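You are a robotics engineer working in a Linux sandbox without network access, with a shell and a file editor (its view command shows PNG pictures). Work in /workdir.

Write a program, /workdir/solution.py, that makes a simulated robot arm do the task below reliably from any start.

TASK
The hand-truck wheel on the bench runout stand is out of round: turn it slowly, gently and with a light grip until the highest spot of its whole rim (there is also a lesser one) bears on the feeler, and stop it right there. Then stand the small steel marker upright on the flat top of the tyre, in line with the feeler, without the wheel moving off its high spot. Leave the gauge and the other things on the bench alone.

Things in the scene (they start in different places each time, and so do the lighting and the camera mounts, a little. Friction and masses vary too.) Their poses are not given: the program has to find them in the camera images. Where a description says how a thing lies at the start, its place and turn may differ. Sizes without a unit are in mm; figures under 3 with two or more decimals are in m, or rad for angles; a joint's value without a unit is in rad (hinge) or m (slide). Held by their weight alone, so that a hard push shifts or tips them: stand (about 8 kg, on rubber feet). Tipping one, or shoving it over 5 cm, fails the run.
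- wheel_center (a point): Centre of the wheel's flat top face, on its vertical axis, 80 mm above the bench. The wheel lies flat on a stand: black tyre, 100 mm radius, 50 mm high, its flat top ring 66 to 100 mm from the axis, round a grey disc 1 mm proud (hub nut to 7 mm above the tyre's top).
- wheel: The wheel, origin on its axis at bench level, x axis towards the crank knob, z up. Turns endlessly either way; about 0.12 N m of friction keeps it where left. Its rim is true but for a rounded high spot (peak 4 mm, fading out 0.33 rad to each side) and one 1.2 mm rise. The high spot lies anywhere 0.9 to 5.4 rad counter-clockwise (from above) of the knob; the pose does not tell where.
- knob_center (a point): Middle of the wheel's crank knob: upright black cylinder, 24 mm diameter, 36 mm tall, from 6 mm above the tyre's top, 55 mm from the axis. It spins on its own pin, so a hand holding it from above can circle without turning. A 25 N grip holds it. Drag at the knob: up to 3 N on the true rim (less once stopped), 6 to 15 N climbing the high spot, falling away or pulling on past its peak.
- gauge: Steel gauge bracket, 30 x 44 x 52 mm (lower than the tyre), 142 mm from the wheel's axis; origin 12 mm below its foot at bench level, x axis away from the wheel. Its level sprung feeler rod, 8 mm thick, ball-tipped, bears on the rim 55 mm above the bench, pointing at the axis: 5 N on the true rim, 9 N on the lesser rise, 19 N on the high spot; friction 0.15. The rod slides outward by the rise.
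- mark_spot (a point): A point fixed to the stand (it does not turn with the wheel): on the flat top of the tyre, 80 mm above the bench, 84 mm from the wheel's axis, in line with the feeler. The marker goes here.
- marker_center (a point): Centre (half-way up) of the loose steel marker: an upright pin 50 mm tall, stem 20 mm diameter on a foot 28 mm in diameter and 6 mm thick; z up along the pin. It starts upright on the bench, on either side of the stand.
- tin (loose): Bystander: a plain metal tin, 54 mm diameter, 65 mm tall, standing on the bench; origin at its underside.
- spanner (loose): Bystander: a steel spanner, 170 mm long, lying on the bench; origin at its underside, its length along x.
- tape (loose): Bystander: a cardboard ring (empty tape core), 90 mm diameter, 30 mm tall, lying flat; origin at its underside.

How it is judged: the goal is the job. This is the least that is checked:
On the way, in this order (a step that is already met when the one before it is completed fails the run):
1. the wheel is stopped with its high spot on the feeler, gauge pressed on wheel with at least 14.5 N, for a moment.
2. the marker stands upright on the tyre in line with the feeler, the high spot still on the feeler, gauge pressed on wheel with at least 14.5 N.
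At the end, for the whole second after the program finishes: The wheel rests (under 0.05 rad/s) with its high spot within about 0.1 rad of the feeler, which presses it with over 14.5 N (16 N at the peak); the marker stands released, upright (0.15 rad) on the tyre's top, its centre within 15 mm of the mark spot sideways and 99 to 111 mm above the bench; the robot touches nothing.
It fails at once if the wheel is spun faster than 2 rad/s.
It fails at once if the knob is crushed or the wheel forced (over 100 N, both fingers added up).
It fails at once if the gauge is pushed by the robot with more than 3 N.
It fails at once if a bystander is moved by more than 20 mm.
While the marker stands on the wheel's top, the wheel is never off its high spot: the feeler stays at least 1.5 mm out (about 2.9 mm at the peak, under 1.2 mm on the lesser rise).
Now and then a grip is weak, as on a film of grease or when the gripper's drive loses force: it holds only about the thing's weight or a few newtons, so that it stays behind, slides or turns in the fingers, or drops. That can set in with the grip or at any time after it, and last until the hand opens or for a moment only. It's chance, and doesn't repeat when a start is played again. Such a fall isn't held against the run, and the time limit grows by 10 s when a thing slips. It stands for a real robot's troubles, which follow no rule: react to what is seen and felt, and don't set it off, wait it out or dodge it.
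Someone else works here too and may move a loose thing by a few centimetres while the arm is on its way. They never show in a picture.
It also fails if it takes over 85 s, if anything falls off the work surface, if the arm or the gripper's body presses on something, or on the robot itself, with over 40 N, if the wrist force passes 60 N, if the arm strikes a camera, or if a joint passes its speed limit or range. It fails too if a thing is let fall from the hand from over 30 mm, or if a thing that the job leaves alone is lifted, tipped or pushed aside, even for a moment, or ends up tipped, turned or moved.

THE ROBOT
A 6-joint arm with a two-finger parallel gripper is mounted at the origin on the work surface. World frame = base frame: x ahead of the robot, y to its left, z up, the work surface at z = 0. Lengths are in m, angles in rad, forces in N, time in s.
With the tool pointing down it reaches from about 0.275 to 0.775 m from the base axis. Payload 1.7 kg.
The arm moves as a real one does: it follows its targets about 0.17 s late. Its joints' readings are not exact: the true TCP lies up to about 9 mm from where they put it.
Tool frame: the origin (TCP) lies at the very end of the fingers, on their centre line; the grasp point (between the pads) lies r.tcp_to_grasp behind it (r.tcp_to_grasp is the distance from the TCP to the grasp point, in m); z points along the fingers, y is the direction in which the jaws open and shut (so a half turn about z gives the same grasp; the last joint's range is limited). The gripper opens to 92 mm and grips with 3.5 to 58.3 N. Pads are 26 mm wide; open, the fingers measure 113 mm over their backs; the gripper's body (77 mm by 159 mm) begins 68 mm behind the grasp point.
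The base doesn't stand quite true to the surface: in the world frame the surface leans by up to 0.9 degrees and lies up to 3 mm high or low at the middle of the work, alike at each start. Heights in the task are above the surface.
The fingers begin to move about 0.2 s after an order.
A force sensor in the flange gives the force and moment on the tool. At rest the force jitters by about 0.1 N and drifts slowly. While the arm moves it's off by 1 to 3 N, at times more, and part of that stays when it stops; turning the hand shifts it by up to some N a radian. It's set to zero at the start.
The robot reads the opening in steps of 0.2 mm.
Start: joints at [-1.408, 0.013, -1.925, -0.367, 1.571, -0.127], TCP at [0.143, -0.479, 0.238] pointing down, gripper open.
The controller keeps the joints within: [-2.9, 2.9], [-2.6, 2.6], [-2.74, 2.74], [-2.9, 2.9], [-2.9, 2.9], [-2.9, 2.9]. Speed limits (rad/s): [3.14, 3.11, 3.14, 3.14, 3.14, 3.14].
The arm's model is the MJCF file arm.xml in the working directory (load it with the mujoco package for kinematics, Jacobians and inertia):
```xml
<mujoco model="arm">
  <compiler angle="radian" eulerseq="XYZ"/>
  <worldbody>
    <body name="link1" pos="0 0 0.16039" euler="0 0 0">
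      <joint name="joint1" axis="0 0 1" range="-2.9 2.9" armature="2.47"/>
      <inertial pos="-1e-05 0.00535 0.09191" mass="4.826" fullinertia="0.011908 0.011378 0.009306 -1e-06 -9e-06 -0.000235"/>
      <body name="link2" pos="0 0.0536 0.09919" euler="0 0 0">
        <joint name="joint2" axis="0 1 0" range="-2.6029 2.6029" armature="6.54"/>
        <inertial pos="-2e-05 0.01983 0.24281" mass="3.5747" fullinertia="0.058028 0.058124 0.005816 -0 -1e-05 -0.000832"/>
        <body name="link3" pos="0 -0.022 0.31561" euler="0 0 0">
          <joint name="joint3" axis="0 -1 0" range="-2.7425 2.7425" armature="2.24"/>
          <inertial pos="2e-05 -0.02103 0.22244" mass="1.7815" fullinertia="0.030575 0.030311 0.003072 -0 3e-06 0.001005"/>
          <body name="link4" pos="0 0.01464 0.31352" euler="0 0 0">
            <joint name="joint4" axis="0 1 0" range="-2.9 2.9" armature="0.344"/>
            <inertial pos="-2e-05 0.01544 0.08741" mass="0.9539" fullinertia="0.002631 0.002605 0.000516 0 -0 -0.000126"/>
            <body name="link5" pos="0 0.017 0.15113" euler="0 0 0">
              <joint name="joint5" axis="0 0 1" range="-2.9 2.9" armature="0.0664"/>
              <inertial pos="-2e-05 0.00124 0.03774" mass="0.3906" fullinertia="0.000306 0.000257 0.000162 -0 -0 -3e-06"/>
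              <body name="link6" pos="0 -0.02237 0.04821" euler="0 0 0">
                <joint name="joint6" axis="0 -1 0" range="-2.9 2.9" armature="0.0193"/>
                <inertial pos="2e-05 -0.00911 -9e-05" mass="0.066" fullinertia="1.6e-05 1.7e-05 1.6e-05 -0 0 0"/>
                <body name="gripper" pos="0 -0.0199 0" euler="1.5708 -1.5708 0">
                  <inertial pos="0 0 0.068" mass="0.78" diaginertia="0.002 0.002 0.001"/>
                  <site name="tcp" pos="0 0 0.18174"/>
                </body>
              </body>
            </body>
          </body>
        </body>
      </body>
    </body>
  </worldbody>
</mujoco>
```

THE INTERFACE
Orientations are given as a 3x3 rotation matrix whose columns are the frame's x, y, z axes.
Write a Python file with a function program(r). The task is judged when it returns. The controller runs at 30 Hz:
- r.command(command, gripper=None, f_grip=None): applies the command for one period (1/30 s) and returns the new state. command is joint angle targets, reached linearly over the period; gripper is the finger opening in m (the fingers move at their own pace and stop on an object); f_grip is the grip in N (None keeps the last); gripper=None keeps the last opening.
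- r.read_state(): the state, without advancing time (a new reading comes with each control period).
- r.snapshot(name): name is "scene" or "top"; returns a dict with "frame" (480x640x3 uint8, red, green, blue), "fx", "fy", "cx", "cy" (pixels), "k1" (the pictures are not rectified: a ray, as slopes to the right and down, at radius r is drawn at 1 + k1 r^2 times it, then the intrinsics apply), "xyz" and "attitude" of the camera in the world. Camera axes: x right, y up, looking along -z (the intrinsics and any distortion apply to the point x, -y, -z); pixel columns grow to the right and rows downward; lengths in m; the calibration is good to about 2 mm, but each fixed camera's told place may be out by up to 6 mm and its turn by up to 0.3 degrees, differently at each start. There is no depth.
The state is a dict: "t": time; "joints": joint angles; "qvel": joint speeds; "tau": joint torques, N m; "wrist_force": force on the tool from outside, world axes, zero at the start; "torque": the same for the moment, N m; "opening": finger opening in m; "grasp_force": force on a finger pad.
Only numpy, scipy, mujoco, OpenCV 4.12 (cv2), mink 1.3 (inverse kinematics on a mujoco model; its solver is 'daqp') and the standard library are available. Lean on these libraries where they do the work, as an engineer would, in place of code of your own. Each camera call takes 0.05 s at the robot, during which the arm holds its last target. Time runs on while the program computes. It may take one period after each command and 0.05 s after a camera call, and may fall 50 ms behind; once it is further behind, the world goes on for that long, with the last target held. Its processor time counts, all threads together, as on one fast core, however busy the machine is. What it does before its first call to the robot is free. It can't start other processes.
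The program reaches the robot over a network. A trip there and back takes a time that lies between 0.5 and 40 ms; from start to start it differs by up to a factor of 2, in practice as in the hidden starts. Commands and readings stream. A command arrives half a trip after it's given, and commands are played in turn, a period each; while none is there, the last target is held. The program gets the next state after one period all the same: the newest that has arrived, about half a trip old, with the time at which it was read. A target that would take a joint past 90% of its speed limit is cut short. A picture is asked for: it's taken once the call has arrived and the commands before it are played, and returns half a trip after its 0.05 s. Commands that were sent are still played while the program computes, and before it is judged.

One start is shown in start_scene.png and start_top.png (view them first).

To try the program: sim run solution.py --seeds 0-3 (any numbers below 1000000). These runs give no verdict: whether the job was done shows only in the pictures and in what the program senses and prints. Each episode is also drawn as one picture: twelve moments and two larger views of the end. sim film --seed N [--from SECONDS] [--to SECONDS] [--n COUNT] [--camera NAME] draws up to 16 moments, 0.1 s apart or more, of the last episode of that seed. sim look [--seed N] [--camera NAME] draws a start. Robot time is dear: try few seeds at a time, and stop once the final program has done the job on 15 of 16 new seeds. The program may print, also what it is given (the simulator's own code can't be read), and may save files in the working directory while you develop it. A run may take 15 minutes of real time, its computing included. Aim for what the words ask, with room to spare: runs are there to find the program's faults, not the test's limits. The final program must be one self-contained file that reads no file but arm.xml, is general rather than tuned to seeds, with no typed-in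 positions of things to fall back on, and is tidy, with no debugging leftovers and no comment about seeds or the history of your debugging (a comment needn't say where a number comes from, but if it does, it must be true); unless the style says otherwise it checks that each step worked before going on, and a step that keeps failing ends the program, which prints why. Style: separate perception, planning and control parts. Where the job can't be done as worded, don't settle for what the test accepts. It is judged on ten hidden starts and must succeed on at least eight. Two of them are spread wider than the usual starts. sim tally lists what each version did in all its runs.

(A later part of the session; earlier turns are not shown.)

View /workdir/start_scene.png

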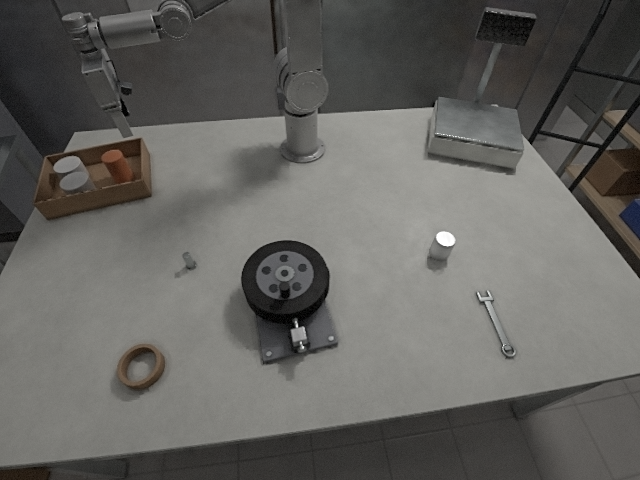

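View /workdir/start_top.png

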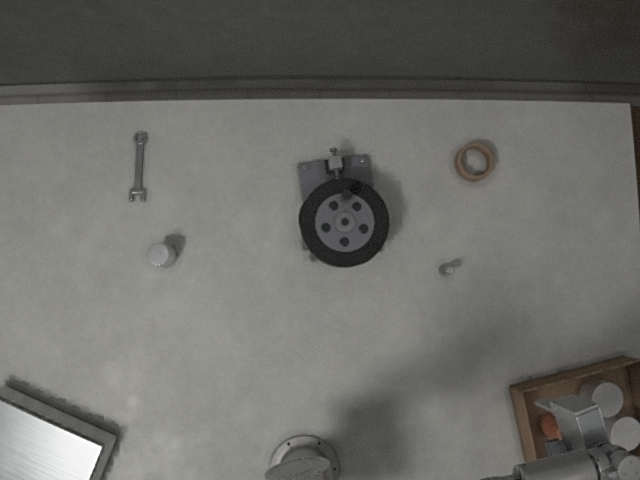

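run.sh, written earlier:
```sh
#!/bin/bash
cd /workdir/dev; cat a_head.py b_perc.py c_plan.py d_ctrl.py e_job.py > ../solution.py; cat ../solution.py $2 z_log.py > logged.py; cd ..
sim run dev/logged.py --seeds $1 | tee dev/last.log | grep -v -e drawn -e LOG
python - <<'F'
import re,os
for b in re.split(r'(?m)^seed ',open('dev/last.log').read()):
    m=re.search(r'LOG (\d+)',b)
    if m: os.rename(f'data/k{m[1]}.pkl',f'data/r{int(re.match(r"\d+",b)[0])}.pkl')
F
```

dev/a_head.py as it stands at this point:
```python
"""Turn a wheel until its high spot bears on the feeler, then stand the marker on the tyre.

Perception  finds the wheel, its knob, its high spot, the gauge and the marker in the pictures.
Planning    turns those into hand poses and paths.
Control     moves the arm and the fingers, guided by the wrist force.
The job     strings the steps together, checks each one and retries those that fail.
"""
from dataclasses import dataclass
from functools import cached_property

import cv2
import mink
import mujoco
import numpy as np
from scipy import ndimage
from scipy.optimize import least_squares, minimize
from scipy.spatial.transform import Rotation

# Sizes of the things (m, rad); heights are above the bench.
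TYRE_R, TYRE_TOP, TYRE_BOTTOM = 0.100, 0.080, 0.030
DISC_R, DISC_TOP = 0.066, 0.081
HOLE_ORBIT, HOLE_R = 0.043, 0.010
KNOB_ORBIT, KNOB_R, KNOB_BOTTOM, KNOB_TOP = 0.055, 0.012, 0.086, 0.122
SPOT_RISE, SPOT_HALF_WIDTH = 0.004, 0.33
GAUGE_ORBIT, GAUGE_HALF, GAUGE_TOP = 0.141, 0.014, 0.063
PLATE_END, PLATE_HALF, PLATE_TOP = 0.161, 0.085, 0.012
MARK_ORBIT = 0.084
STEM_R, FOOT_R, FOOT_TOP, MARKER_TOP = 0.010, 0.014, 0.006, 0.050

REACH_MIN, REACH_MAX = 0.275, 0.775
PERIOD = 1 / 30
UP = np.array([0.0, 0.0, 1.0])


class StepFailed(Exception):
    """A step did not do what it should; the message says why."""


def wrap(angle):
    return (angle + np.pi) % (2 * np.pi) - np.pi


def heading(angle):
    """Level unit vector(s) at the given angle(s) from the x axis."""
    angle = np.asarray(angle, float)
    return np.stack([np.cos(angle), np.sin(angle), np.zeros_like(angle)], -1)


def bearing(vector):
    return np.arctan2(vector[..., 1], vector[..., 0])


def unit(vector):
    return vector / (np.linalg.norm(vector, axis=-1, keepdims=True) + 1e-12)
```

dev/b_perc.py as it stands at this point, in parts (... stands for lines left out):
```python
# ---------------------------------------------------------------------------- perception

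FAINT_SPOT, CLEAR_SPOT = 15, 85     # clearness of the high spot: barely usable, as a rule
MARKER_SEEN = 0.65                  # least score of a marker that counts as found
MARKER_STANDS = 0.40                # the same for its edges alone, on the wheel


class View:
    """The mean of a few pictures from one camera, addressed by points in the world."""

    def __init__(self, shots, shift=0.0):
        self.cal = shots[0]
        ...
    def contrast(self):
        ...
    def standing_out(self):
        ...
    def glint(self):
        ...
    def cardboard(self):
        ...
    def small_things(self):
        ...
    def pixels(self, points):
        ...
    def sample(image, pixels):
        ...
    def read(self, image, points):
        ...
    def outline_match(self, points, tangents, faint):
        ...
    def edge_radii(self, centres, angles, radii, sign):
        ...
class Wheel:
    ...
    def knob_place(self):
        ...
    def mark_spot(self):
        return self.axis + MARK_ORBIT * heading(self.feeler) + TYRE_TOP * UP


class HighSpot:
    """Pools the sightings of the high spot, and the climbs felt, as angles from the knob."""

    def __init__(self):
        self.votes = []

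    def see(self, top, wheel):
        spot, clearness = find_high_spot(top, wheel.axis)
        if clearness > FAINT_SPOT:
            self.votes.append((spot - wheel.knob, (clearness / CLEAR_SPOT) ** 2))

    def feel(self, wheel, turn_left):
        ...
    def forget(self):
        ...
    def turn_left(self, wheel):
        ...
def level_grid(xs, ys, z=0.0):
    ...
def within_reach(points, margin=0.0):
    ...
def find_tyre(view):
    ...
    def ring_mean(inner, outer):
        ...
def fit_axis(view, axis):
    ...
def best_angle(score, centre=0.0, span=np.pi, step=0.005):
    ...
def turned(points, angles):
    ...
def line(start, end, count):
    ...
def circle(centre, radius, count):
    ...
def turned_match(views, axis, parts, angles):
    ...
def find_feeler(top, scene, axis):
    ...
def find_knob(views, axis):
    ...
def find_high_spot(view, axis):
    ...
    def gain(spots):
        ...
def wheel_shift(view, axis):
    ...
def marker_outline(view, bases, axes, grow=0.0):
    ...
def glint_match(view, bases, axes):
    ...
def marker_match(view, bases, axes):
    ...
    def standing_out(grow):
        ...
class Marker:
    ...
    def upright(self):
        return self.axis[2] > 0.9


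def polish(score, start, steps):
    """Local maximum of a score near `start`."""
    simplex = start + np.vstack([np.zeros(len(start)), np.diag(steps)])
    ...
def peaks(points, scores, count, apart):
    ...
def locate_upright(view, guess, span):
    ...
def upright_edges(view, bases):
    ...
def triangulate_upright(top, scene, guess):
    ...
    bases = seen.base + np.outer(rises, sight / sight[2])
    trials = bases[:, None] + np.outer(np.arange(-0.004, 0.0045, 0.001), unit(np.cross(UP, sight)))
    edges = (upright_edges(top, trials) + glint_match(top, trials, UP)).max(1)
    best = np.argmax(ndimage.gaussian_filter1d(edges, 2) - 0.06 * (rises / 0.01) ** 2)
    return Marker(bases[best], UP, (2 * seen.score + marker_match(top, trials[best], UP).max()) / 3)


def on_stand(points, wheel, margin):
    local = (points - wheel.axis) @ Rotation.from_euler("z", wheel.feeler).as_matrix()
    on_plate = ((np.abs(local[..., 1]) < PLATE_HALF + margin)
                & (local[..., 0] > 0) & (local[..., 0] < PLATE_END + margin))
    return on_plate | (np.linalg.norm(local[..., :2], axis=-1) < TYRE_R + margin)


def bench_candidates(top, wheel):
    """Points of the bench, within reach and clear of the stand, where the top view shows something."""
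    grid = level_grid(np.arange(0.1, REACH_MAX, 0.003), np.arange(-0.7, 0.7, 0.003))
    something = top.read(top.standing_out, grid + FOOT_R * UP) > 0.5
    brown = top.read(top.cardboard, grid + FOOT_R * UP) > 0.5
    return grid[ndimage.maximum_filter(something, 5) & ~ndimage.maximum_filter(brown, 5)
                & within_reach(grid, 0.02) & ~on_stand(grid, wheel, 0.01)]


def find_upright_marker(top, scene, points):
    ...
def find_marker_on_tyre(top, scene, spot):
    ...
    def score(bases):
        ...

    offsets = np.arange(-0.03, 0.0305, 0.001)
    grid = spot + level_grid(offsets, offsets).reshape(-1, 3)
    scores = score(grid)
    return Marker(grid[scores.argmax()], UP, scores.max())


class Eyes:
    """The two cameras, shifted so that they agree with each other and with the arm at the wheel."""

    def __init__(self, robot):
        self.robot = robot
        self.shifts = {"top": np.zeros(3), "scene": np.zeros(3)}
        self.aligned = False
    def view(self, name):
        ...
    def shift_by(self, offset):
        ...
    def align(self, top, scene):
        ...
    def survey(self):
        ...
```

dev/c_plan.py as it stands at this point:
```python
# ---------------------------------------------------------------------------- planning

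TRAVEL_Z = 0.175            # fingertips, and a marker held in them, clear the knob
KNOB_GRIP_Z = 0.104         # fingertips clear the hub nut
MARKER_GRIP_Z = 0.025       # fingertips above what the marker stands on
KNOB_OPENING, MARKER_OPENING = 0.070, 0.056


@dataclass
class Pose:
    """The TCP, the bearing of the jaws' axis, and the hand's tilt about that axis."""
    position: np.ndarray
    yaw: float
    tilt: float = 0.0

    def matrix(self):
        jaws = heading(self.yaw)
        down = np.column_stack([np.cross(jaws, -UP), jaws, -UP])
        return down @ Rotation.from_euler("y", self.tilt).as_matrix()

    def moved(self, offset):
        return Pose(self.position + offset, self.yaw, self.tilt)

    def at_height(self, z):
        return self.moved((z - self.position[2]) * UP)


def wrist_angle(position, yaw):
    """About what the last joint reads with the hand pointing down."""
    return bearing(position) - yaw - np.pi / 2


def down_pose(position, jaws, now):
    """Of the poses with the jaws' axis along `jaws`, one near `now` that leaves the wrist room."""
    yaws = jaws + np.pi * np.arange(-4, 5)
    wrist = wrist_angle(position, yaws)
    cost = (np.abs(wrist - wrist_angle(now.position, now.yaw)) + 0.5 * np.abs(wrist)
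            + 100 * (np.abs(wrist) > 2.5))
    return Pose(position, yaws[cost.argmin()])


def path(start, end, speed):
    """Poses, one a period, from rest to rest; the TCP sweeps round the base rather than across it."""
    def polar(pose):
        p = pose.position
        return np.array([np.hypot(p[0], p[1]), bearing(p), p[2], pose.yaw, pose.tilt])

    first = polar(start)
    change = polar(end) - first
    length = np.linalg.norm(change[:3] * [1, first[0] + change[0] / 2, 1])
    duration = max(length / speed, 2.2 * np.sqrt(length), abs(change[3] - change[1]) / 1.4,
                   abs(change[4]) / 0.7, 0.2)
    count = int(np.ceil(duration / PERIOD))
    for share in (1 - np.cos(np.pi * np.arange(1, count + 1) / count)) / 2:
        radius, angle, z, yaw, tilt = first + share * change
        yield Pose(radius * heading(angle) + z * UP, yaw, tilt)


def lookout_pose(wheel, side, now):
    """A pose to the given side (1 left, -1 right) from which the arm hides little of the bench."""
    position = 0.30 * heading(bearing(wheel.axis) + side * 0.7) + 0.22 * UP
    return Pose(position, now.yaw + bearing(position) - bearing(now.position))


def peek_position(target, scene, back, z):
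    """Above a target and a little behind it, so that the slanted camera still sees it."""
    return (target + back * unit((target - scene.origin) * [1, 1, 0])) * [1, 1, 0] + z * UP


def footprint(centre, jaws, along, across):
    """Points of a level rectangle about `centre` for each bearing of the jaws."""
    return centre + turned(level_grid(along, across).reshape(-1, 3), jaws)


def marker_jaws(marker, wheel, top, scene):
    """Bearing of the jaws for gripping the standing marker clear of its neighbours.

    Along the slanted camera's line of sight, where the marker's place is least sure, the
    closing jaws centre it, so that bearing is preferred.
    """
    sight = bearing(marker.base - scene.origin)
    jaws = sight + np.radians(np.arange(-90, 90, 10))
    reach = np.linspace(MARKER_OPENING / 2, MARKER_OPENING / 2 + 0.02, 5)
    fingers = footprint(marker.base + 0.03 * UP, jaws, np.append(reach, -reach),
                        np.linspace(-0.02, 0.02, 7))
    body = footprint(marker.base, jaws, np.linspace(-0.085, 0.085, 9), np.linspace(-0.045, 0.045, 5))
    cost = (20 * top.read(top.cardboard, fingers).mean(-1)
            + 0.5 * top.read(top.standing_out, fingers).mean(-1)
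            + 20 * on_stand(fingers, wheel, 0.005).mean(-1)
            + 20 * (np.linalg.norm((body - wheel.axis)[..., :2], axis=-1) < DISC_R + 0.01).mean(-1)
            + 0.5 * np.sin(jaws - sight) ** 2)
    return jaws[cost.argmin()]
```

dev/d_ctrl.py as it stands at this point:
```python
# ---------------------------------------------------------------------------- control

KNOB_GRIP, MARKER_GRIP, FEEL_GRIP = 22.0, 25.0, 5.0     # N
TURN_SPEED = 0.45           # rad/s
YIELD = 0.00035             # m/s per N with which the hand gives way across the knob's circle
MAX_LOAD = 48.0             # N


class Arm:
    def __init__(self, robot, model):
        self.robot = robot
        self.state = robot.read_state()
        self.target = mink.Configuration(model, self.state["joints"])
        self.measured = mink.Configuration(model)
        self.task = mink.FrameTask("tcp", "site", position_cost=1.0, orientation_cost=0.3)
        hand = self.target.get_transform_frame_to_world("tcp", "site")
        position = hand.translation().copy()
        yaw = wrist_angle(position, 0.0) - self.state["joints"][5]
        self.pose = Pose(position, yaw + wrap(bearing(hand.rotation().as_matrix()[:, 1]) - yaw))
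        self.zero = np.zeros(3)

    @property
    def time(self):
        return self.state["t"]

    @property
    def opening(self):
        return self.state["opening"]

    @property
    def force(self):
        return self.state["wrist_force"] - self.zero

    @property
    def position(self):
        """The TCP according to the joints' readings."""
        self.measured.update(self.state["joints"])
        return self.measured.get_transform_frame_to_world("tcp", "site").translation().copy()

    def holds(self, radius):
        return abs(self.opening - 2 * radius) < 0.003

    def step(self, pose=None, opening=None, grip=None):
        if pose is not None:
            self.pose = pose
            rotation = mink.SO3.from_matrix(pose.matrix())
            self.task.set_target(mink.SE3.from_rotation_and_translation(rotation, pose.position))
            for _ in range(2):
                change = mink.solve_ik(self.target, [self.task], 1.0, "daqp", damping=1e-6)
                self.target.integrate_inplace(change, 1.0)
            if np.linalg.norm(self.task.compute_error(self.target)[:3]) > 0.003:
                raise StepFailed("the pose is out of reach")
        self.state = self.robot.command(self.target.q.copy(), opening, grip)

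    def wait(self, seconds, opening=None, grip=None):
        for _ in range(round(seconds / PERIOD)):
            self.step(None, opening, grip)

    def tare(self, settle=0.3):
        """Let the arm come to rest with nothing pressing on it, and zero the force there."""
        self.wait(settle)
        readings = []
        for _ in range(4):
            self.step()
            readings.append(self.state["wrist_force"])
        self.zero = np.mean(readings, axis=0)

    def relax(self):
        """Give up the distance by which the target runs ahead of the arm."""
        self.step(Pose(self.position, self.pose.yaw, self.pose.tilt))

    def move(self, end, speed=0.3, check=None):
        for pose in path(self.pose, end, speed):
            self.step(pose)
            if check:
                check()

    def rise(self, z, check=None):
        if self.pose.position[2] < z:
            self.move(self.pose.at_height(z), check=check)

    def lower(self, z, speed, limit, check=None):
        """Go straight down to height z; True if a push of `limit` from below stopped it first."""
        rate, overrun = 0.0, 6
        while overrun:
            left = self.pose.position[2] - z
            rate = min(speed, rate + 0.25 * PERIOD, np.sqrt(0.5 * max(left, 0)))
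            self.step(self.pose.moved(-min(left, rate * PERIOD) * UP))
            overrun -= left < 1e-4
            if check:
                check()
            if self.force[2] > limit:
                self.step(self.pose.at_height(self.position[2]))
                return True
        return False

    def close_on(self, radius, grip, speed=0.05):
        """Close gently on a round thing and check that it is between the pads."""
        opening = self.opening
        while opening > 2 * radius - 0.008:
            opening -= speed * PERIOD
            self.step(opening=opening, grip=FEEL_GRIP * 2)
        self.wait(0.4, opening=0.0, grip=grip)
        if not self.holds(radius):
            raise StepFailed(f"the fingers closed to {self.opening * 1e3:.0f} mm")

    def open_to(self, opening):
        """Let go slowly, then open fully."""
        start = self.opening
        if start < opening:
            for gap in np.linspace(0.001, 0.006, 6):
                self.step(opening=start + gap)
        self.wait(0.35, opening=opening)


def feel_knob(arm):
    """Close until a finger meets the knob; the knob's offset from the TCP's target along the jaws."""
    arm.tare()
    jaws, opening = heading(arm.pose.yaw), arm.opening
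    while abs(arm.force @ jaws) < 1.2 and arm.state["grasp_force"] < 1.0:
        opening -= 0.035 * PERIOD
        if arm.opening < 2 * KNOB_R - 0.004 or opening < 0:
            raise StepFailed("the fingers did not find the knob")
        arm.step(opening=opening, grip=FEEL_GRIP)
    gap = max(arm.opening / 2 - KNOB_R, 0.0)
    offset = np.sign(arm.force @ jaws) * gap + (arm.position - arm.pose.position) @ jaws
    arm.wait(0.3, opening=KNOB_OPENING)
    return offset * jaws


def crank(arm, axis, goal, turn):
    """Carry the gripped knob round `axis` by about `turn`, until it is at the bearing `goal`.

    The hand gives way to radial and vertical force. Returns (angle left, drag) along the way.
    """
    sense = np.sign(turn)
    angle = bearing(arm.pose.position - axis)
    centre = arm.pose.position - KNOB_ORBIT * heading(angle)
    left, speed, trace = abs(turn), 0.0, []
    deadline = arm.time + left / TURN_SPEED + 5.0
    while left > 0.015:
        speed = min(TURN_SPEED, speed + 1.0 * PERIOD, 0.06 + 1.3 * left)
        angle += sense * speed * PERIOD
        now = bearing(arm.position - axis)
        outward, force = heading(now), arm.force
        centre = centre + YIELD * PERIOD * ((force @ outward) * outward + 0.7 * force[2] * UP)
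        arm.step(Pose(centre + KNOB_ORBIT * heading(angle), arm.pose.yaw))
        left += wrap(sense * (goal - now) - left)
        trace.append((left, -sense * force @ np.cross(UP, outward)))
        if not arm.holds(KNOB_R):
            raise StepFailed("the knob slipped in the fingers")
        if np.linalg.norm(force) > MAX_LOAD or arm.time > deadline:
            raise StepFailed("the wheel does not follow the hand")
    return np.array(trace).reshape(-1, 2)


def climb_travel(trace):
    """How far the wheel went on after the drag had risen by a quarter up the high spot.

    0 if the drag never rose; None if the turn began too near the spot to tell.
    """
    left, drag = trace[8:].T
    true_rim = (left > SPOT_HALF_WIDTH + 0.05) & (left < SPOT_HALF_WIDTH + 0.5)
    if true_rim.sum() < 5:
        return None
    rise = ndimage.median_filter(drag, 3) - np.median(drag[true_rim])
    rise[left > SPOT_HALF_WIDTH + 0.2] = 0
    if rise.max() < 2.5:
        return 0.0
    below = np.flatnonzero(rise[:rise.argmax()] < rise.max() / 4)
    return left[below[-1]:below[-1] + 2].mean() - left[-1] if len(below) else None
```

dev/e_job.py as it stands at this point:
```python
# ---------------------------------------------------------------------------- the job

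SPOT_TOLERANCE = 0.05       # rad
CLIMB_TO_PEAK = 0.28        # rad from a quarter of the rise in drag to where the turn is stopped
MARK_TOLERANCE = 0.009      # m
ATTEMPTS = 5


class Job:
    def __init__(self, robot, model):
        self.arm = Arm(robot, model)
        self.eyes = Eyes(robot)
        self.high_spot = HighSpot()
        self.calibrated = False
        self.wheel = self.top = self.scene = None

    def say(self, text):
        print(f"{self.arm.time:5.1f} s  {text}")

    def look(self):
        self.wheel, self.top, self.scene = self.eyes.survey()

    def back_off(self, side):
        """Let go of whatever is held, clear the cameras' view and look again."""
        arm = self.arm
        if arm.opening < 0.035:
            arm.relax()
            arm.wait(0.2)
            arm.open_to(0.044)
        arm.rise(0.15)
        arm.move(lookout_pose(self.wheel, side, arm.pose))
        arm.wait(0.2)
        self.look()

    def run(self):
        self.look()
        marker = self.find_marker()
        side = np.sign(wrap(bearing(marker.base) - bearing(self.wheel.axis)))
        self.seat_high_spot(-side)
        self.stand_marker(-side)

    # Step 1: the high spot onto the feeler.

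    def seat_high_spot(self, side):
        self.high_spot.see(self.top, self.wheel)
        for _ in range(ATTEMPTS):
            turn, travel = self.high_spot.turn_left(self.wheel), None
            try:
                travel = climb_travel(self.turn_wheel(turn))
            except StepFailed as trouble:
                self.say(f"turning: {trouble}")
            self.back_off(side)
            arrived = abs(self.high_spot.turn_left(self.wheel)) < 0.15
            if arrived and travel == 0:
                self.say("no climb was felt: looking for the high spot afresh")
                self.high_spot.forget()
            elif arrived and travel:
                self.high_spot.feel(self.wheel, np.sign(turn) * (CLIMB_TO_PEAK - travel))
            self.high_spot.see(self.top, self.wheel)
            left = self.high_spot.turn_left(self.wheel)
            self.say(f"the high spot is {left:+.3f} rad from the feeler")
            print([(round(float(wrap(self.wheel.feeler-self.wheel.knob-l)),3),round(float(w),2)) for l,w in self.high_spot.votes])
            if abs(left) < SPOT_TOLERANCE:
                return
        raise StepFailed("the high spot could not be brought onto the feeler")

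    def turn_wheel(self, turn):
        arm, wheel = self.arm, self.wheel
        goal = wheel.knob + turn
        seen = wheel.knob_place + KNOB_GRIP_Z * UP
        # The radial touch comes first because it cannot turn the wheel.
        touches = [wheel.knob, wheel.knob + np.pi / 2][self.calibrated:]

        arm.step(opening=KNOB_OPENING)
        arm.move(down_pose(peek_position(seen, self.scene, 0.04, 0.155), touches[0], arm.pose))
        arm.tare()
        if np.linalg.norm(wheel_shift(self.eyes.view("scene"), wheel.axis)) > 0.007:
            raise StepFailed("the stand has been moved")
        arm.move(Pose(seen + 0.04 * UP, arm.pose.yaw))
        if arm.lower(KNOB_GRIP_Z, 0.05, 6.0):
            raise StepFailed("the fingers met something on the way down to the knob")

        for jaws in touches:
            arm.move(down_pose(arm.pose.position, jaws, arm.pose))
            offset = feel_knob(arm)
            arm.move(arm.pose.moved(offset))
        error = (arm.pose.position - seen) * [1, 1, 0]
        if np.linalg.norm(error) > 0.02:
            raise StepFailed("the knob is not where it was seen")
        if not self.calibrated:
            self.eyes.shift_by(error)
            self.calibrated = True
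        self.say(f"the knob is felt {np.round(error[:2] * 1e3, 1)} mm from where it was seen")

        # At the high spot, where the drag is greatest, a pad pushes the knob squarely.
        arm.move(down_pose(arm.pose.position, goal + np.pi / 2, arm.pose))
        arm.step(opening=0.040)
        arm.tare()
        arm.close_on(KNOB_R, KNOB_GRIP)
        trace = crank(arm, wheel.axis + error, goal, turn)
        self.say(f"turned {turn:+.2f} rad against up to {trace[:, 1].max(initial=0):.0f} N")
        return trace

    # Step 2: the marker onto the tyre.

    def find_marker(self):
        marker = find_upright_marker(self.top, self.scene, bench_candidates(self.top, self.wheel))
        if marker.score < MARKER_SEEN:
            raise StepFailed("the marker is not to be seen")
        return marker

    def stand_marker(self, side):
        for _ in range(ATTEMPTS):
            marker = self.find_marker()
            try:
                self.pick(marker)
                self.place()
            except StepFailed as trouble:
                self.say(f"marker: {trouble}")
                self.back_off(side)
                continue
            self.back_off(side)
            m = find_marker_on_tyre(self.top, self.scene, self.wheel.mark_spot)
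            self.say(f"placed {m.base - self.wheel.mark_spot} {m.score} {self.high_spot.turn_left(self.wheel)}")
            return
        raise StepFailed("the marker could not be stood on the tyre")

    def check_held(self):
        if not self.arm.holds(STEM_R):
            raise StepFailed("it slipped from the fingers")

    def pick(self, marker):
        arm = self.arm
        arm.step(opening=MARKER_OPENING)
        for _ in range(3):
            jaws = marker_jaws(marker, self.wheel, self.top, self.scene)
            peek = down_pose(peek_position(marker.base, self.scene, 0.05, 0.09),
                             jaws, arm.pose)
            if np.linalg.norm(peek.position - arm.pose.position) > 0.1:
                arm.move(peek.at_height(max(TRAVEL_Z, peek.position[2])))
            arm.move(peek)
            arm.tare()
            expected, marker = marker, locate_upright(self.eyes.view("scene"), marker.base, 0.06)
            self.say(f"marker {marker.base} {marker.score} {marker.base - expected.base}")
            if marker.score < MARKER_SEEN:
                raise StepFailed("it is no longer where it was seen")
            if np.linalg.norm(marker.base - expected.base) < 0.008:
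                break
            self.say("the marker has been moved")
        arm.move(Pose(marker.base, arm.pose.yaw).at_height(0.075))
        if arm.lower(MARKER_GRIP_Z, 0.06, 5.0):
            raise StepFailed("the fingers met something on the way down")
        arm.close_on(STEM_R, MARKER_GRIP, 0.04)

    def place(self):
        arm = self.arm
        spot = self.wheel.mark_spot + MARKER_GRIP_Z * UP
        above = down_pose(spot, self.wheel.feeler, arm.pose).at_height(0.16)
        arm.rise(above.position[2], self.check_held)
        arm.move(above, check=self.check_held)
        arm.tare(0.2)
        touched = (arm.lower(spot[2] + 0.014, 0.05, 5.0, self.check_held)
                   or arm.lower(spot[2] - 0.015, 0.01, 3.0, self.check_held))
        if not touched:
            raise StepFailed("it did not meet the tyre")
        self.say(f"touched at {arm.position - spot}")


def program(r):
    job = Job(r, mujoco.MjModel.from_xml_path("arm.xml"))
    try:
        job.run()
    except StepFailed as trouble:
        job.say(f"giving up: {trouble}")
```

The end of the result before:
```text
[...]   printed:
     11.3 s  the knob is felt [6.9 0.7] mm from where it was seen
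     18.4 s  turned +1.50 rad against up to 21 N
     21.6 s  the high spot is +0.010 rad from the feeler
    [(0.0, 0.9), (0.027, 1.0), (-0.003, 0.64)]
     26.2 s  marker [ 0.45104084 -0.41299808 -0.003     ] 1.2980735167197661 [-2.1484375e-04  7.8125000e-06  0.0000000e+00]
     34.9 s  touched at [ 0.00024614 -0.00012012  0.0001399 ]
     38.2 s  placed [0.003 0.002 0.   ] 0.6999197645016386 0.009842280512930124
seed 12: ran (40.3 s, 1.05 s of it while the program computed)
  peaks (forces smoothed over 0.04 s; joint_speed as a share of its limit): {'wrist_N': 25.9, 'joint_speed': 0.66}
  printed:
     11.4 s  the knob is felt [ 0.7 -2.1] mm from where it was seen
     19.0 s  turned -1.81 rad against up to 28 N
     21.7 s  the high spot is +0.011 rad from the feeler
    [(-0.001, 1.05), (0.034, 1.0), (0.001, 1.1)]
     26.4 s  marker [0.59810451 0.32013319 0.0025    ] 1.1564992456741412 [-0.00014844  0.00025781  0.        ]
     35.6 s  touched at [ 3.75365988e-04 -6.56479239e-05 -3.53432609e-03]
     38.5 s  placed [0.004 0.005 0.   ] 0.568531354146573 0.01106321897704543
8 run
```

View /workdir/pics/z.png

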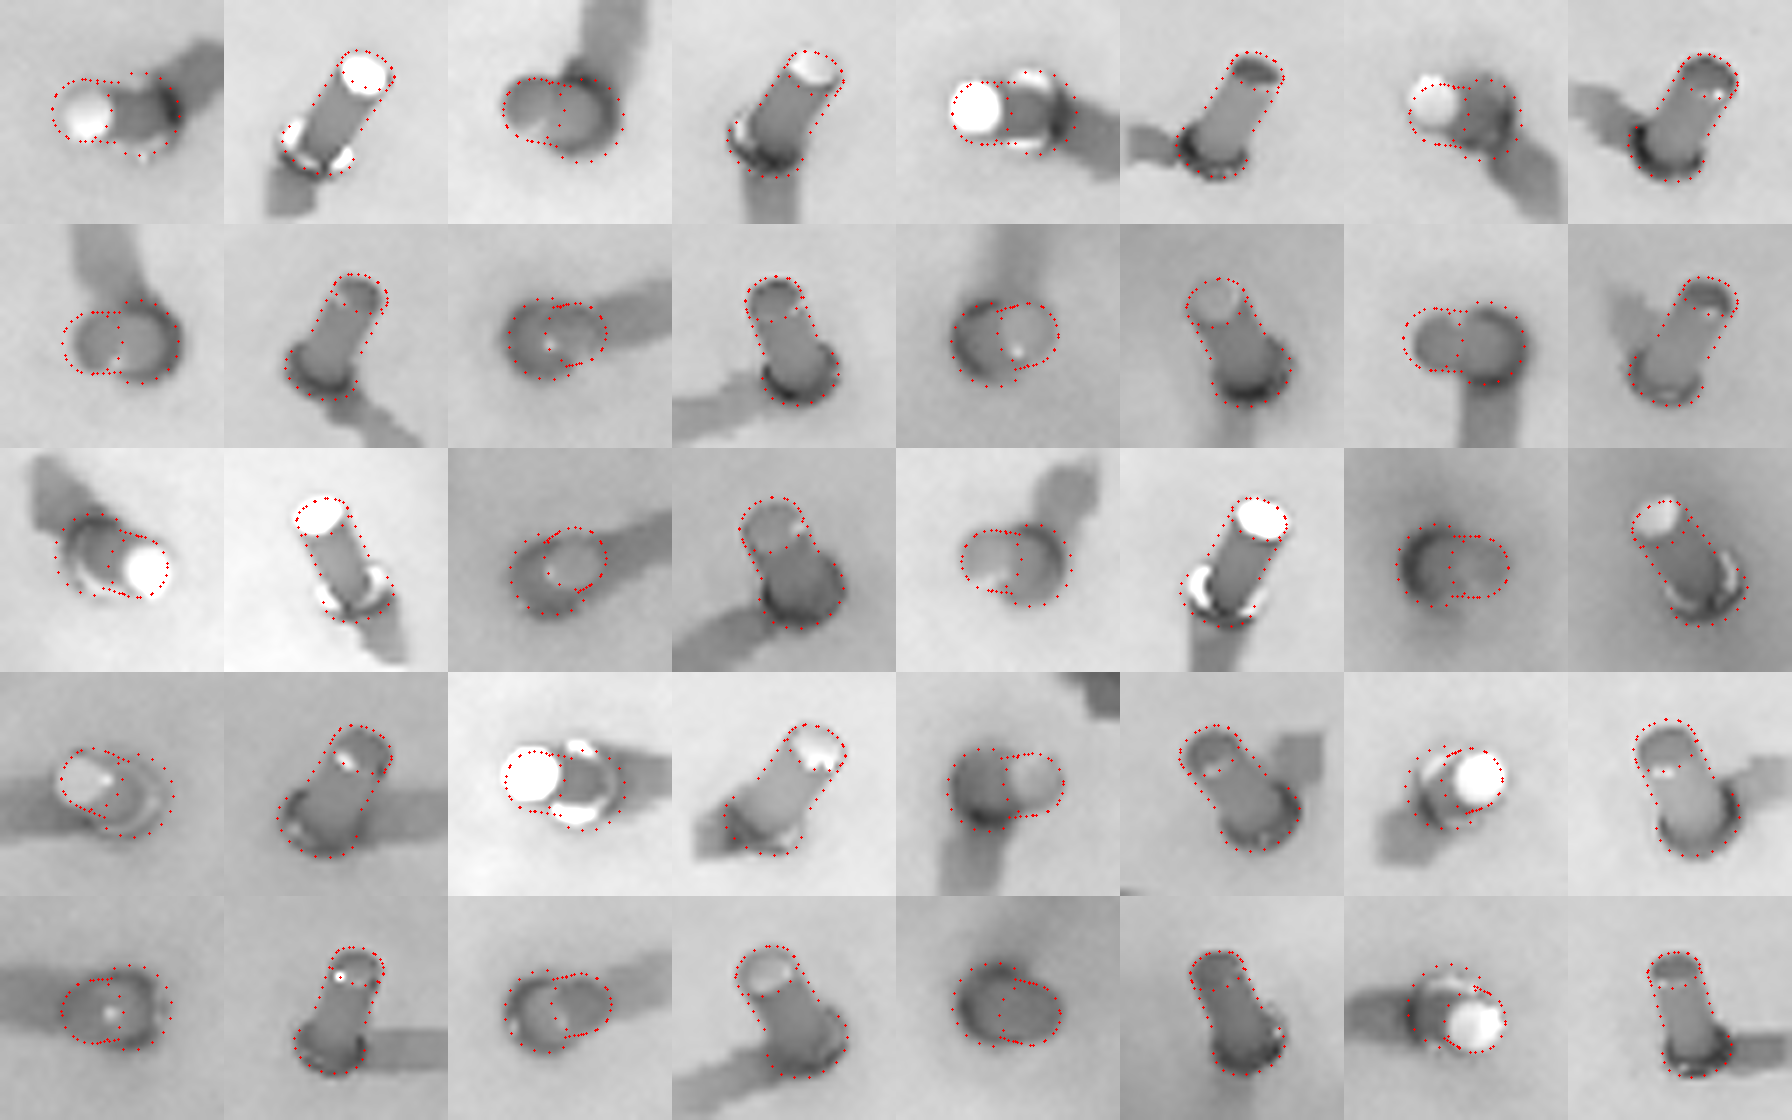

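```bash
cd /workdir/dev; python - <<'E'
h=open('a_head.py').read()
h=h.replace('''HOLE_ORBIT,''','''HUB_R, HUB_TOP = 0.022, 0.087
HOLE_ORBIT,''',1).replace('''0.006, 0.050
''','''0.006, 0.050
LYING_SLOPE = np.arctan((FOOT_R - STEM_R) / (MARKER_TOP - FOOT_TOP))
TAPE_TOP, TIN_TOP = 0.030, 0.065
''').replace('PLATE_END, PLATE_HALF, PLATE_TOP = 0.161, 0.085, 0.012','PLATE_END, PLATE_HALF, PLATE_TOP = 0.161, 0.085, 0.012')
open('a_head.py','w').write(h)

s=open('b_perc.py').read()
s=s.replace('''        return self.axis + MARK_ORBIT * heading(self.feeler) + TYRE_TOP * UP
''','''        return self.axis + MARK_ORBIT * heading(self.feeler) + TYRE_TOP * UP

    def height_under(self, points, margin=0.0):
        """Height of the stand and what is on it under each point, its parts widened by a margin."""
        local = (points - self.axis) @ Rotation.from_euler("z", self.feeler).as_matrix()
        along, aside = local[..., 0], np.abs(local[..., 1])
        radius = np.hypot(along, aside)
        from_knob = np.linalg.norm((points - self.knob_place)[..., :2], axis=-1)
        gauge = (aside < GAUGE_HALF + margin) & (along > 0) & (along < FEELER_END + margin)
        plate = (aside < PLATE_HALF + margin) & (along > 0) & (along < PLATE_END + margin)
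        return np.select(
            [from_knob < KNOB_R + margin, radius < HUB_R + margin, radius < TYRE_R + margin,
             gauge, plate], [KNOB_TOP, HUB_TOP, TYRE_TOP, GAUGE_TOP, PLATE_TOP], 0.0)
''')
a=s.index('def on_stand');b=s.index('def bench_candidates');s=s[:a]+s[b:]
a=s.index('def bench_candidates');b=s.index('class Eyes')
s=s[:a]+'''def bench_grid():
    return level_grid(np.arange(0.1, REACH_MAX, 0.003), np.arange(-0.7, 0.7, 0.003))


def find_standing_marker(top, scene, wheel):
    """The marker where it starts: upright on the bench, clear of the stand."""
    grid = bench_grid()
    something = ndimage.maximum_filter(top.read(top.standing_out, grid + FOOT_R * UP) > 0.5, 5)
    brown = ndimage.maximum_filter(top.read(top.cardboard, grid + FOOT_R * UP) > 0.5, 5)
    points = grid[something & ~brown & within_reach(grid, 0.02)
                  & (wheel.height_under(grid, 0.01) == 0)]
    scores = 2 * marker_match(scene, points, UP) + marker_match(top, points, UP)
    found = [triangulate_upright(top, scene, points[i]) for i in peaks(points, scores, 4, 0.02)]
    marker = max(found, key=lambda candidate: candidate.score)
    if marker.score < MARKER_SEEN:
        raise StepFailed("the marker is not to be seen")
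    return marker


def without_marker(view, marker):
    """The view's log brightness with the marker painted over, to compare later pictures with."""
    mask = np.zeros(view.log.shape, np.uint8)
    outline = view.pixels(marker_outline(view, marker.base, marker.axis, 0.008)[0])
    cv2.fillConvexPoly(mask, cv2.convexHull(outline.round().astype(np.int32)), 1)
    return view.log - mask * view.contrast


def marker_pose(middles, direction):
    """(base, axis) of a marker whose middle is over the given points of the surface.

    It stands upright if `direction` is None, and otherwise lies with its top on that bearing.
    """
    if direction is None:
        return middles, UP
    axis = np.cos(LYING_SLOPE) * heading(direction) - np.sin(LYING_SLOPE) * UP
    return middles + FOOT_R * UP - MARKER_TOP / 2 * heading(direction), axis


def find_handled_marker(views, backgrounds, wheel):
    """The marker wherever it has got to, standing or lying, from what is new in the pictures."""
    changes = [view.log - background for view, background in zip(views, backgrounds)]
    news = [np.clip(np.abs(change - np.median(change)) / 0.08 - 0.5, 0, 1) for change in changes]

    def match(bases, axis):
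        total = 0.0
        for view, new in zip(views, news):
            inside, outside = (view.read(new, marker_outline(view, bases, axis, grow)[0]).mean(-1)
                               for grow in (-0.004, 0.006))
            total += (view.outline_match(*marker_outline(view, bases, axis), 0.03)
                      + 0.6 * inside - 0.3 * outside)
        return total / len(views)

    def refine(middle, direction):
        def pose(v):
            return marker_pose(v[:3], None if direction is None else direction + 20 * v[3])

        def score(v):
            return match(*pose(v)) - 0.06 * ((v[2] - middle[2]) / 0.008) ** 2

        best = polish(score, np.append(middle, 0.0), [0.002, 0.002, 0.003, 0.005])
        return Marker(*pose(best), score(best))

    grid = bench_grid()
    grid[..., 2] = wheel.height_under(grid)
    new = [ndimage.uniform_filter(view.read(image, grid + FOOT_R * UP), 5)
           for view, image in zip(views, news)]
    shown = (np.minimum(*new) * within_reach(grid, 0.02)).ravel()
    points = grid.reshape(-1, 3)[np.argsort(-shown)[:min(400, np.count_nonzero(shown > 0.3))]]
    if not len(points):
        raise StepFailed("the marker is nowhere to be seen")
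    trials = []
    for direction in [None, *np.linspace(0, 2 * np.pi, 20, endpoint=False)]:
        scores = match(*marker_pose(points, direction))
        trials.append((scores.max(), points[scores.argmax()], direction))
    lying = sorted(trials[1:], key=lambda trial: -trial[0])[:2]
    starts = [trials[0][1:]] + [(middle, direction + flip)
                                for _, middle, direction in lying for flip in (0, np.pi)]
    marker = max((refine(*start) for start in starts), key=lambda candidate: candidate.score)
    if marker.score < MARKER_SEEN:
        raise StepFailed("the marker is nowhere to be seen")
    return marker


'''+s[b:]
s=s.replace("MARKER_STANDS = 0.40                # the same for its edges alone, on the wheel\n","").replace('MARKER_SEEN = 0.65 ','MARKER_SEEN = 0.60 ')
s=s.replace('''        return self.axis[2] > 0.9
''','''        return self.axis[2] > 0.9

    @property
    def middle(self):
        return self.base + MARKER_TOP / 2 * self.axis
''')
open('b_perc.py','w').write(s)
h=open('a_head.py').read()
h=h.replace('PLATE_END, PLATE_HALF','FEELER_END = 0.180\nPLATE_END, PLATE_HALF',1)
open('a_head.py','w').write(h)

s=open('c_plan.py').read()
s=s.replace('''    return Pose(position, now.yaw + bearing(position) - bearing(now.position))''','''    return down_pose(position, bearing(position) + np.pi / 2, now)''')
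s=s.replace('''TRAVEL_Z = 0.175            # fingertips, and a marker held in them, clear the knob''','''TRAVEL_Z = 0.155            # fingertips clear the knob''')
s=s.replace('''KNOB_OPENING, MARKER_OPENING = 0.070, 0.056
''','''KNOB_OPENING, MARKER_OPENING = 0.070, 0.056
WRIST_ROOM = 2.6            # how far the last joint is turned at most
''').replace('(np.abs(wrist) > 2.5)','(np.abs(wrist) > WRIST_ROOM)')
s=s[:s.index('def footprint')]+'''def hand_points(pose):
    """Points on the open fingers, on the lower edge of the hand's body and on its bracket."""
    backs = MARKER_OPENING / 2 + np.array([0.0, 0.007, 0.014])
    fingers = [level_grid(np.linspace(-0.013, 0.013, 3), np.append(backs, -backs), z)
               for z in (0.0, -0.03)]
    body = level_grid(np.linspace(-0.039, 0.039, 4), np.linspace(-0.08, 0.08, 9), -0.079)
    bracket = level_grid(np.array([-0.07]), np.array([-0.015, 0.015]), -0.095)
    local = np.concatenate([part.reshape(-1, 3) for part in (*fingers, body, bracket)])
    return pose.position + local @ pose.matrix().T


def crowding(pose, wheel, top):
    """How much is in the open hand's way: 1 or more for a likely collision."""
    points = hand_points(pose)
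    z = points[:, 2]
    hits = np.mean([z < wheel.height_under(points, margin) for margin in (0, 0.005, 0.012)], axis=0)
    around = points[:, None] * [1, 1, 0] + circle(TAPE_TOP * UP, 0.008, 6)[0]
    hits += top.read(top.cardboard, around).mean(-1) * (z < TAPE_TOP + 0.01)
    unknown = top.read(top.standing_out, points) * (z < TIN_TOP)
    return hits.sum() + 0.015 * unknown.sum()


def standing_grips(marker, floor, wheel, top, scene, now):
    """Poses for gripping the standing marker from above, the best first.

    Along the slanted camera's line of sight, where the marker's place is least sure, the
    closing jaws centre it, so that bearing is preferred.
    """
    sight = bearing(marker.base - scene.origin)
    position = marker.base * [1, 1, 0] + (floor + MARKER_GRIP_Z) * UP
    poses = [down_pose(position, sight + turn, now) for turn in np.radians(np.arange(-90, 90, 10))]
    return sorted(poses, key=lambda p: crowding(p, wheel, top) + 0.5 * np.sin(p.yaw - sight) ** 2)


def lying_grips(marker, floor, wheel, top):
    """Poses for gripping the lying marker, the best first.

    The hand leans over the marker's top, so that it need not turn all the way to level to
    stand the marker up. With a positive tilt the hand's bracket then ends up on top.
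    """
    position = marker.middle * [1, 1, 0] + (floor + 0.009) * UP
    poses = []
    for sign in (1, -1):
        yaw = bearing(marker.axis) + sign * np.pi / 2
        yaw += 2 * np.pi * np.round(wrist_angle(position, yaw) / (2 * np.pi))
        poses += [Pose(position, yaw, sign * tilt) for tilt in (0.6, 0.45, 0.3)]
    return sorted(poses, key=lambda p: crowding(p, wheel, top) - abs(p.tilt) + 0.5 * (p.tilt < 0))


def placings(grip, marker, floor, wheel, top):
    """Poses that stand the marker, taken with the given grip, on the mark spot, the best first."""
    if marker.upright:
        # With the jaws along the feeler, the marker is centred on the narrow ring of the tyre.
        return [down_pose(wheel.mark_spot + MARKER_GRIP_Z * UP, wheel.feeler, grip)]
    base = marker.base * [1, 1, 0] + (floor + FOOT_R) * UP
    held = grip.matrix().T @ (base - grip.position)
    tilt = grip.tilt - np.sign(grip.tilt) * (np.pi / 2 + LYING_SLOPE)
    poses = []
    for wrist in (-1.9, -1.57, -1.25, 1.25, 1.57, 1.9):     # leaning sideways keeps the forearm up
        pose = Pose(wheel.mark_spot, wrist_angle(wheel.mark_spot, 0.0) - wrist, tilt)
        poses.append(pose.moved(-pose.matrix() @ held))
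    return sorted(poses, key=lambda p: crowding(p.moved(-0.008 * UP), wheel, top)
                  + 0.3 * abs(np.cos(wrist_angle(p.position, p.yaw)))
                  + 0.05 * abs(p.yaw - grip.yaw))


def carry_height(start, end, wheel):
    """Height of the TCP at which the marker clears the stand, even if it has slid in the fingers."""
    points = np.array([pose.position for pose in path(start, end, 0.3)])
    return max(wheel.height_under(points, 0.04).max(), TYRE_TOP) + MARKER_TOP + 0.005


'''
open('c_plan.py','w').write(s)

s=open('d_ctrl.py').read()
a=s.index('    def step(');b=s.index('    def wait(')
s=s[:a]+'''    def solve(self, pose, joints):
        """The joint angles near `joints` that give the pose, or None."""
        self.model.update(joints)
        rotation = mink.SO3.from_matrix(pose.matrix())
        self.task.set_target(mink.SE3.from_rotation_and_translation(rotation, pose.position))
        for _ in range(6):
            change = mink.solve_ik(self.model, [self.task], 1.0, "daqp", damping=1e-6)
            self.model.integrate_inplace(change, 1.0)
            if np.linalg.norm(self.task.compute_error(self.model)) < 1e-4:
                return self.model.q.copy()
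        return None

    def can_take(self, pose, wheel):
        """Whether the arm gets to the pose, with room in its joints and its forearm clear."""
        joints = self.joints
        level = Pose(pose.position, pose.yaw).at_height(TRAVEL_Z)
        for via in [*path(self.pose, level, 0.3)][::8] + [level, pose]:
            joints = self.solve(via, joints)
            if joints is None:
                return False
        wrist = self.model.get_transform_frame_to_world("link4", "body").translation()
        return np.abs(joints).max() < 2.85 and wrist[2] > wheel.height_under(wrist, 0.06) + 0.09

    def step(self, pose=None, opening=None, grip=None):
        if pose is not None:
            joints = self.solve(pose, self.joints)
            if joints is None:
                raise StepFailed("the pose is out of reach")
            self.pose, self.joints = pose, joints
        self.state = self.robot.command(self.joints, opening, grip)

'''+s[b:]
s=s.replace('''        self.target = mink.Configuration(model, self.state["joints"])
        self.measured = mink.Configuration(model)
''','''        self.joints = np.array(self.state["joints"])
        self.model = mink.Configuration(model, self.joints)
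''').replace('self.target.get','self.model.get').replace('self.measured','self.model').replace('- self.state["joints"][5]','- self.joints[5]')
open('d_ctrl.py','w').write(s)

s=open('e_job.py').read()
s=s.replace('CLIMB_TO_PEAK = 0.28 ','CLIMB_TO_PEAK = 0.29 ')
a=s.index('    def run(self)');b=s.index('    # Step 1')
s=s[:a]+'''    def run(self):
        self.look()
        marker = find_standing_marker(self.top, self.scene, self.wheel)
        self.side = -np.sign(wrap(bearing(marker.base) - bearing(self.wheel.axis)))
        self.seat_high_spot()
        self.stand_marker()

'''+s[b:]
s=s.replace('(self, side)','(self)').replace('back_off(side)','back_off()').replace('self.wheel, side,','self.wheel, self.side,')
s=s.replace('''        self.calibrated = False
        self.wheel''','''        self.calibrated = False
        self.felt_axis = None
        self.side = -1          # of the wheel, on which the arm waits while the cameras look
        self.wheel''')
s=s.replace('arm.rise(0.15)','''arm.rise(TRAVEL_Z)
        if arm.pose.tilt:
            arm.move(Pose(arm.pose.position, arm.pose.yaw))''')
s=s.replace('''            self.back_off()
            arrived =''','''            self.back_off()
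            self.check_calibration()
            arrived =''')
s=s.replace('''    def turn_wheel(self''','''    def check_calibration(self):
        """A stand moved between the last picture and the touch must not pass for camera error."""
        if self.felt_axis is not None:
            error, self.felt_axis = self.felt_axis - self.wheel.axis, None
            if np.linalg.norm(error) > 0.006:
                self.say("the stand is not where it was felt: aligning the cameras anew")
                self.eyes.shift_by(error)
                self.look()

    def turn_wheel(self''')
s=s.replace('''            self.calibrated = True
''','''            self.calibrated, self.felt_axis = True, wheel.axis + error
''').replace('0.04, 0.155)','0.04, TRAVEL_Z)')
a=s.index('    def find_marker');b=s.index('def program')
s=s[:a]+'''    def stand_marker(self):
        marker = find_standing_marker(self.top, self.scene, self.wheel)
        backgrounds = [without_marker(view, marker) for view in (self.top, self.scene)]
        for _ in range(ATTEMPTS):
            try:
                self.carry_over(marker)
            except StepFailed as trouble:
                self.say(f"marker: {trouble}")
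            self.back_off()
            marker = find_handled_marker((self.top, self.scene), backgrounds, self.wheel)
            miss = np.linalg.norm((marker.base - self.wheel.mark_spot)[:2])
            left = self.high_spot.turn_left(self.wheel)
            self.say(f"the marker {'stands' if marker.upright else 'lies'} {miss * 1e3:.0f} mm from "
                     f"the mark spot, the high spot is {left:+.3f} rad from the feeler")
            print(marker)
            if abs(left) > SPOT_TOLERANCE + 0.03:
                raise StepFailed("the wheel has moved off its high spot")
            if marker.upright and miss < MARK_TOLERANCE:
                return
        raise StepFailed("the marker could not be stood on the mark spot")

    def first_possible(self, poses):
        for pose in poses:
            if self.arm.can_take(pose, self.wheel):
                return pose
        raise StepFailed("no pose within reach does it")

    def check_held(self):
        if not self.arm.holds(STEM_R):
            raise StepFailed("it slipped from the fingers")

    def carry_over(self, marker):
        self.arm.step(opening=MARKER_OPENING)
        floor = float(self.wheel.height_under(marker.middle, -0.003))
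        if marker.upright:
            grip = self.pick_standing(marker, floor)
        else:
            grip = self.pick_lying(marker, floor)
        self.place(self.first_possible(placings(grip, marker, floor, self.wheel, self.top)))

    def pick_standing(self, marker, floor):
        arm = self.arm

        def best_grip():
            return self.first_possible(
                standing_grips(marker, floor, self.wheel, self.top, self.scene, arm.pose))

        grip = best_grip()
        if floor == 0:      # someone may have moved it while the arm was on its way
            peek = Pose(peek_position(marker.base, self.scene, 0.05, TRAVEL_Z), grip.yaw)
            arm.move(peek)
            arm.move(peek.at_height(0.095))
            arm.wait(0.2)
            marker = locate_upright(self.eyes.view("scene"), marker.base, 0.06)
            if marker.score < MARKER_SEEN:
                raise StepFailed("it is no longer where it was seen")
            if np.linalg.norm((marker.base - grip.position)[:2]) > 0.01:
                self.say("the marker has been moved")
                grip = best_grip()
            grip = Pose(marker.base, grip.yaw).at_height(grip.position[2])
            arm.move(grip.at_height(0.075))
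        else:
            arm.move(grip.at_height(TRAVEL_Z))
        arm.tare(0.2)
        if arm.lower(grip.position[2], 0.06, 5.0):
            raise StepFailed("the fingers met something on the way down")
        arm.close_on(STEM_R, MARKER_GRIP, 0.04)
        return grip

    def pick_lying(self, marker, floor):
        arm = self.arm
        grip = self.first_possible(lying_grips(marker, floor, self.wheel, self.top))
        arm.move(Pose(grip.position, grip.yaw).at_height(TRAVEL_Z))
        arm.move(grip.at_height(floor + 0.07))
        arm.tare(0.2)
        z = grip.position[2]
        if not (arm.lower(z + 0.015, 0.05, 5.0) or arm.lower(z - 0.02, 0.012, 3.0)):
            raise StepFailed("the fingers did not meet what it lies on")
        arm.move(arm.pose.moved(0.002 * UP))
        arm.close_on(STEM_R, 1.5 * MARKER_GRIP, 0.04)
        return grip

    def place(self, pose):
        arm = self.arm
        above = Pose(pose.position, pose.yaw).at_height(carry_height(arm.pose, pose, self.wheel))
        arm.rise(above.position[2], self.check_held)
        arm.move(above, check=self.check_held)
        if pose.tilt:
            arm.move(pose.at_height(above.position[2]), check=self.check_held)
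        arm.tare(0.2)
        z = pose.position[2]
        if not (arm.lower(z + 0.012, 0.04, 4.0, self.check_held)
                or arm.lower(z - 0.018, 0.01, 3.0, self.check_held)):
            raise StepFailed("it did not meet the tyre")


'''+s[b:]
s=s.replace('''        job.run()
''','''        job.run()
        job.say("done")
''')
open('e_job.py','w').write(s)
E
cat > drop.py <<'E'

# test harness: lose the marker once during the carry
_place=Job.place; _n=[0]
def _p(self,pose):
    _n[0]+=1
    if _n[0]>1: return _place(self,pose)
    arm=self.arm; k=int(self.top.cal['xyz'][0]*1e7); share=[.15,.5,.75,.9,.3,1.0][k%6]; tilt=[0,.8,-.8][(k//6)%3]
    tilt=TILT if TILT is not None else tilt
    print('DROP',share,tilt)
    above=Pose(pose.position,pose.yaw).at_height(carry_height(arm.pose,pose,self.wheel))
    arm.rise(above.position[2]); P=list(path(arm.pose,Pose(above.position,above.yaw,0),.3)); n=int(share*(len(P)-1))
    for i,p in enumerate(P[:n+1]): arm.step(p,opening=.03 if i>=n-6 and not tilt else None)
    if tilt: arm.move(Pose(arm.pose.position,arm.pose.yaw,tilt*.8)); arm.wait(.4,opening=.032)
    arm.wait(.3); raise StepFailed('dropped for the test')
Job.place=_p
TILT=None
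E
./run.sh 13-16 drop.py
```

```text
seed 13: ran (64.42 s, 2.19 s of it while the program computed)
  peaks (forces smoothed over 0.04 s; joint_speed as a share of its limit): {'wrist_N': 25.68, 'joint_speed': 0.67}; upsets: ['stand was moved 32 mm at 3.2 s']
  printed:
      4.3 s  turning: the stand has been moved
      6.2 s  the high spot is +1.543 rad from the feeler
    [(1.541, 0.89), (1.546, 0.72)]
     16.5 s  the knob is felt [ 1.3 -1.9] mm from where it was seen
     23.6 s  turned +1.54 rad against up to 25 N
     26.7 s  the high spot is -0.011 rad from the feeler
    [(0.009, 0.89), (0.014, 0.72), (-0.044, 1.0), (-0.014, 0.78)]
    DROP 0.5 0.8
     38.1 s  marker: dropped for the test
     41.9 s  the marker lies 172 mm from the mark spot, the high spot is -0.011 rad from the feeler
    Marker(base=array([0.62277679, 0.25184174, 0.01397881]), axis=array([ 0.58739316,  0.80422171, -0.09053575]), score=np.float64(0.7505044291950642))
     62.2 s  the marker stands 7 mm from the mark spot, the high spot is -0.013 rad from the feeler
    Marker(base=array([0.65425988, 0.08861168, 0.08365355]), axis=array([0., 0., 1.]), score=np.float64(0.8142882223620316))
     62.2 s  done
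seed 14: ran (57.15 s, 2.03 s of it while the program computed)
  peaks (forces smoothed over 0.04 s; joint_speed as a share of its limit): {'wrist_N': 25.92, 'joint_speed': 0.66}
  printed:
     11.8 s  the knob is felt [ 4.3 -4.2] mm from where it was seen
     20.8 s  turned +2.79 rad against up to 26 N
     23.5 s  the high spot is +0.011 rad from the feeler
    [(0.018, 1.07), (-0.005, 1.0), (0.021, 0.9)]
    DROP 0.75 0
     34.5 s  marker: dropped for the test
     37.3 s  the marker lies 99 mm from the mark spot, the high spot is -0.001 rad from the feeler
    Marker(base=array([0.58789331, 0.03581985, 0.09563789]), axis=array([-0.27882386,  0.95606513, -0.09053575]), score=np.float64(0.8734888847382452))
     54.6 s  the marker stands 1 mm from the mark spot, the high spot is +0.001 rad from the feeler
    Marker(base=array([0.54454999, 0.12490882, 0.08036594]), axis=array([0., 0., 1.]), score=np.float64(1.1925996889274415))
     54.6 s  done
seed 15: ran (56.26 s, 2.25 s of it while the program computed)
  peaks (forces smoothed over 0.04 s; joint_speed as a share of its limit): {'wrist_N': 25.9, 'joint_speed': 0.66}
  printed:
     12.0 s  the knob is felt [ 2.2 -1. ] mm from where it was seen
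     19.4 s  turned -1.63 rad against up to 25 N
     22.3 s  the high spot is -0.004 rad from the feeler
    [(-0.015, 1.11), (0.014, 1.0), (-0.012, 0.76)]
    DROP 0.75 0
     31.9 s  marker: dropped for the test
     34.9 s  the marker lies 165 mm from the mark spot, the high spot is -0.004 rad from the feeler
    Marker(base=array([ 0.5574359 , -0.2247939 ,  0.01483864]), axis=array([-0.60083728,  0.79422783, -0.09053575]), score=np.float64(0.6415197002331247))
     54.1 s  the marker stands 4 mm from the mark spot, the high spot is +0.003 rad from the feeler
    Marker(base=array([ 0.64811955, -0.08392409,  0.08377916]), axis=array([0., 0., 1.]), score=np.float64(0.9474624716605764))
     54.1 s  done
seed 16: ran (59.08 s, 2.1 s of it while the program computed)
  peaks (forces smoothed over 0.04 s; joint_speed as a share of its limit): {'wrist_N': 22.77, 'joint_speed': 0.66}; upsets: ['stand was moved 20 mm at 2.8 s']
  printed:
      3.9 s  turning: the stand has been moved
      5.8 s  the high spot is -1.106 rad from the feeler
    [(-1.106, 1.19), (-1.106, 0.92)]
     16.2 s  the knob is felt [2.4 0.1] mm from where it was seen
     21.8 s  turned -1.11 rad against up to 20 N
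     24.6 s  the high spot is -0.004 rad from the feeler
    [(-0.004, 1.19), (-0.004, 0.92), (0.014, 1.0), (-0.021, 1.1)]
    DROP 0.75 0.8
     35.4 s  marker: dropped for the test
     39.3 s  the marker lies 57 mm from the mark spot, the high spot is +0.006 rad from the feeler
    Marker(base=array([0.61046927, 0.06188278, 0.09679381]), axis=array([-0.12514832, -0.98799857, -0.09053575]), score=np.float64(0.6291769671772603))
     56.8 s  the marker stands 6 mm from the mark spot, the high spot is -0.004 rad from the feeler
    Marker(base=array([0.64136088, 0.00717191, 0.07961894]), axis=array([0., 0., 1.]), score=np.float64(0.9354908025419345))
     56.8 s  done
4 run
```

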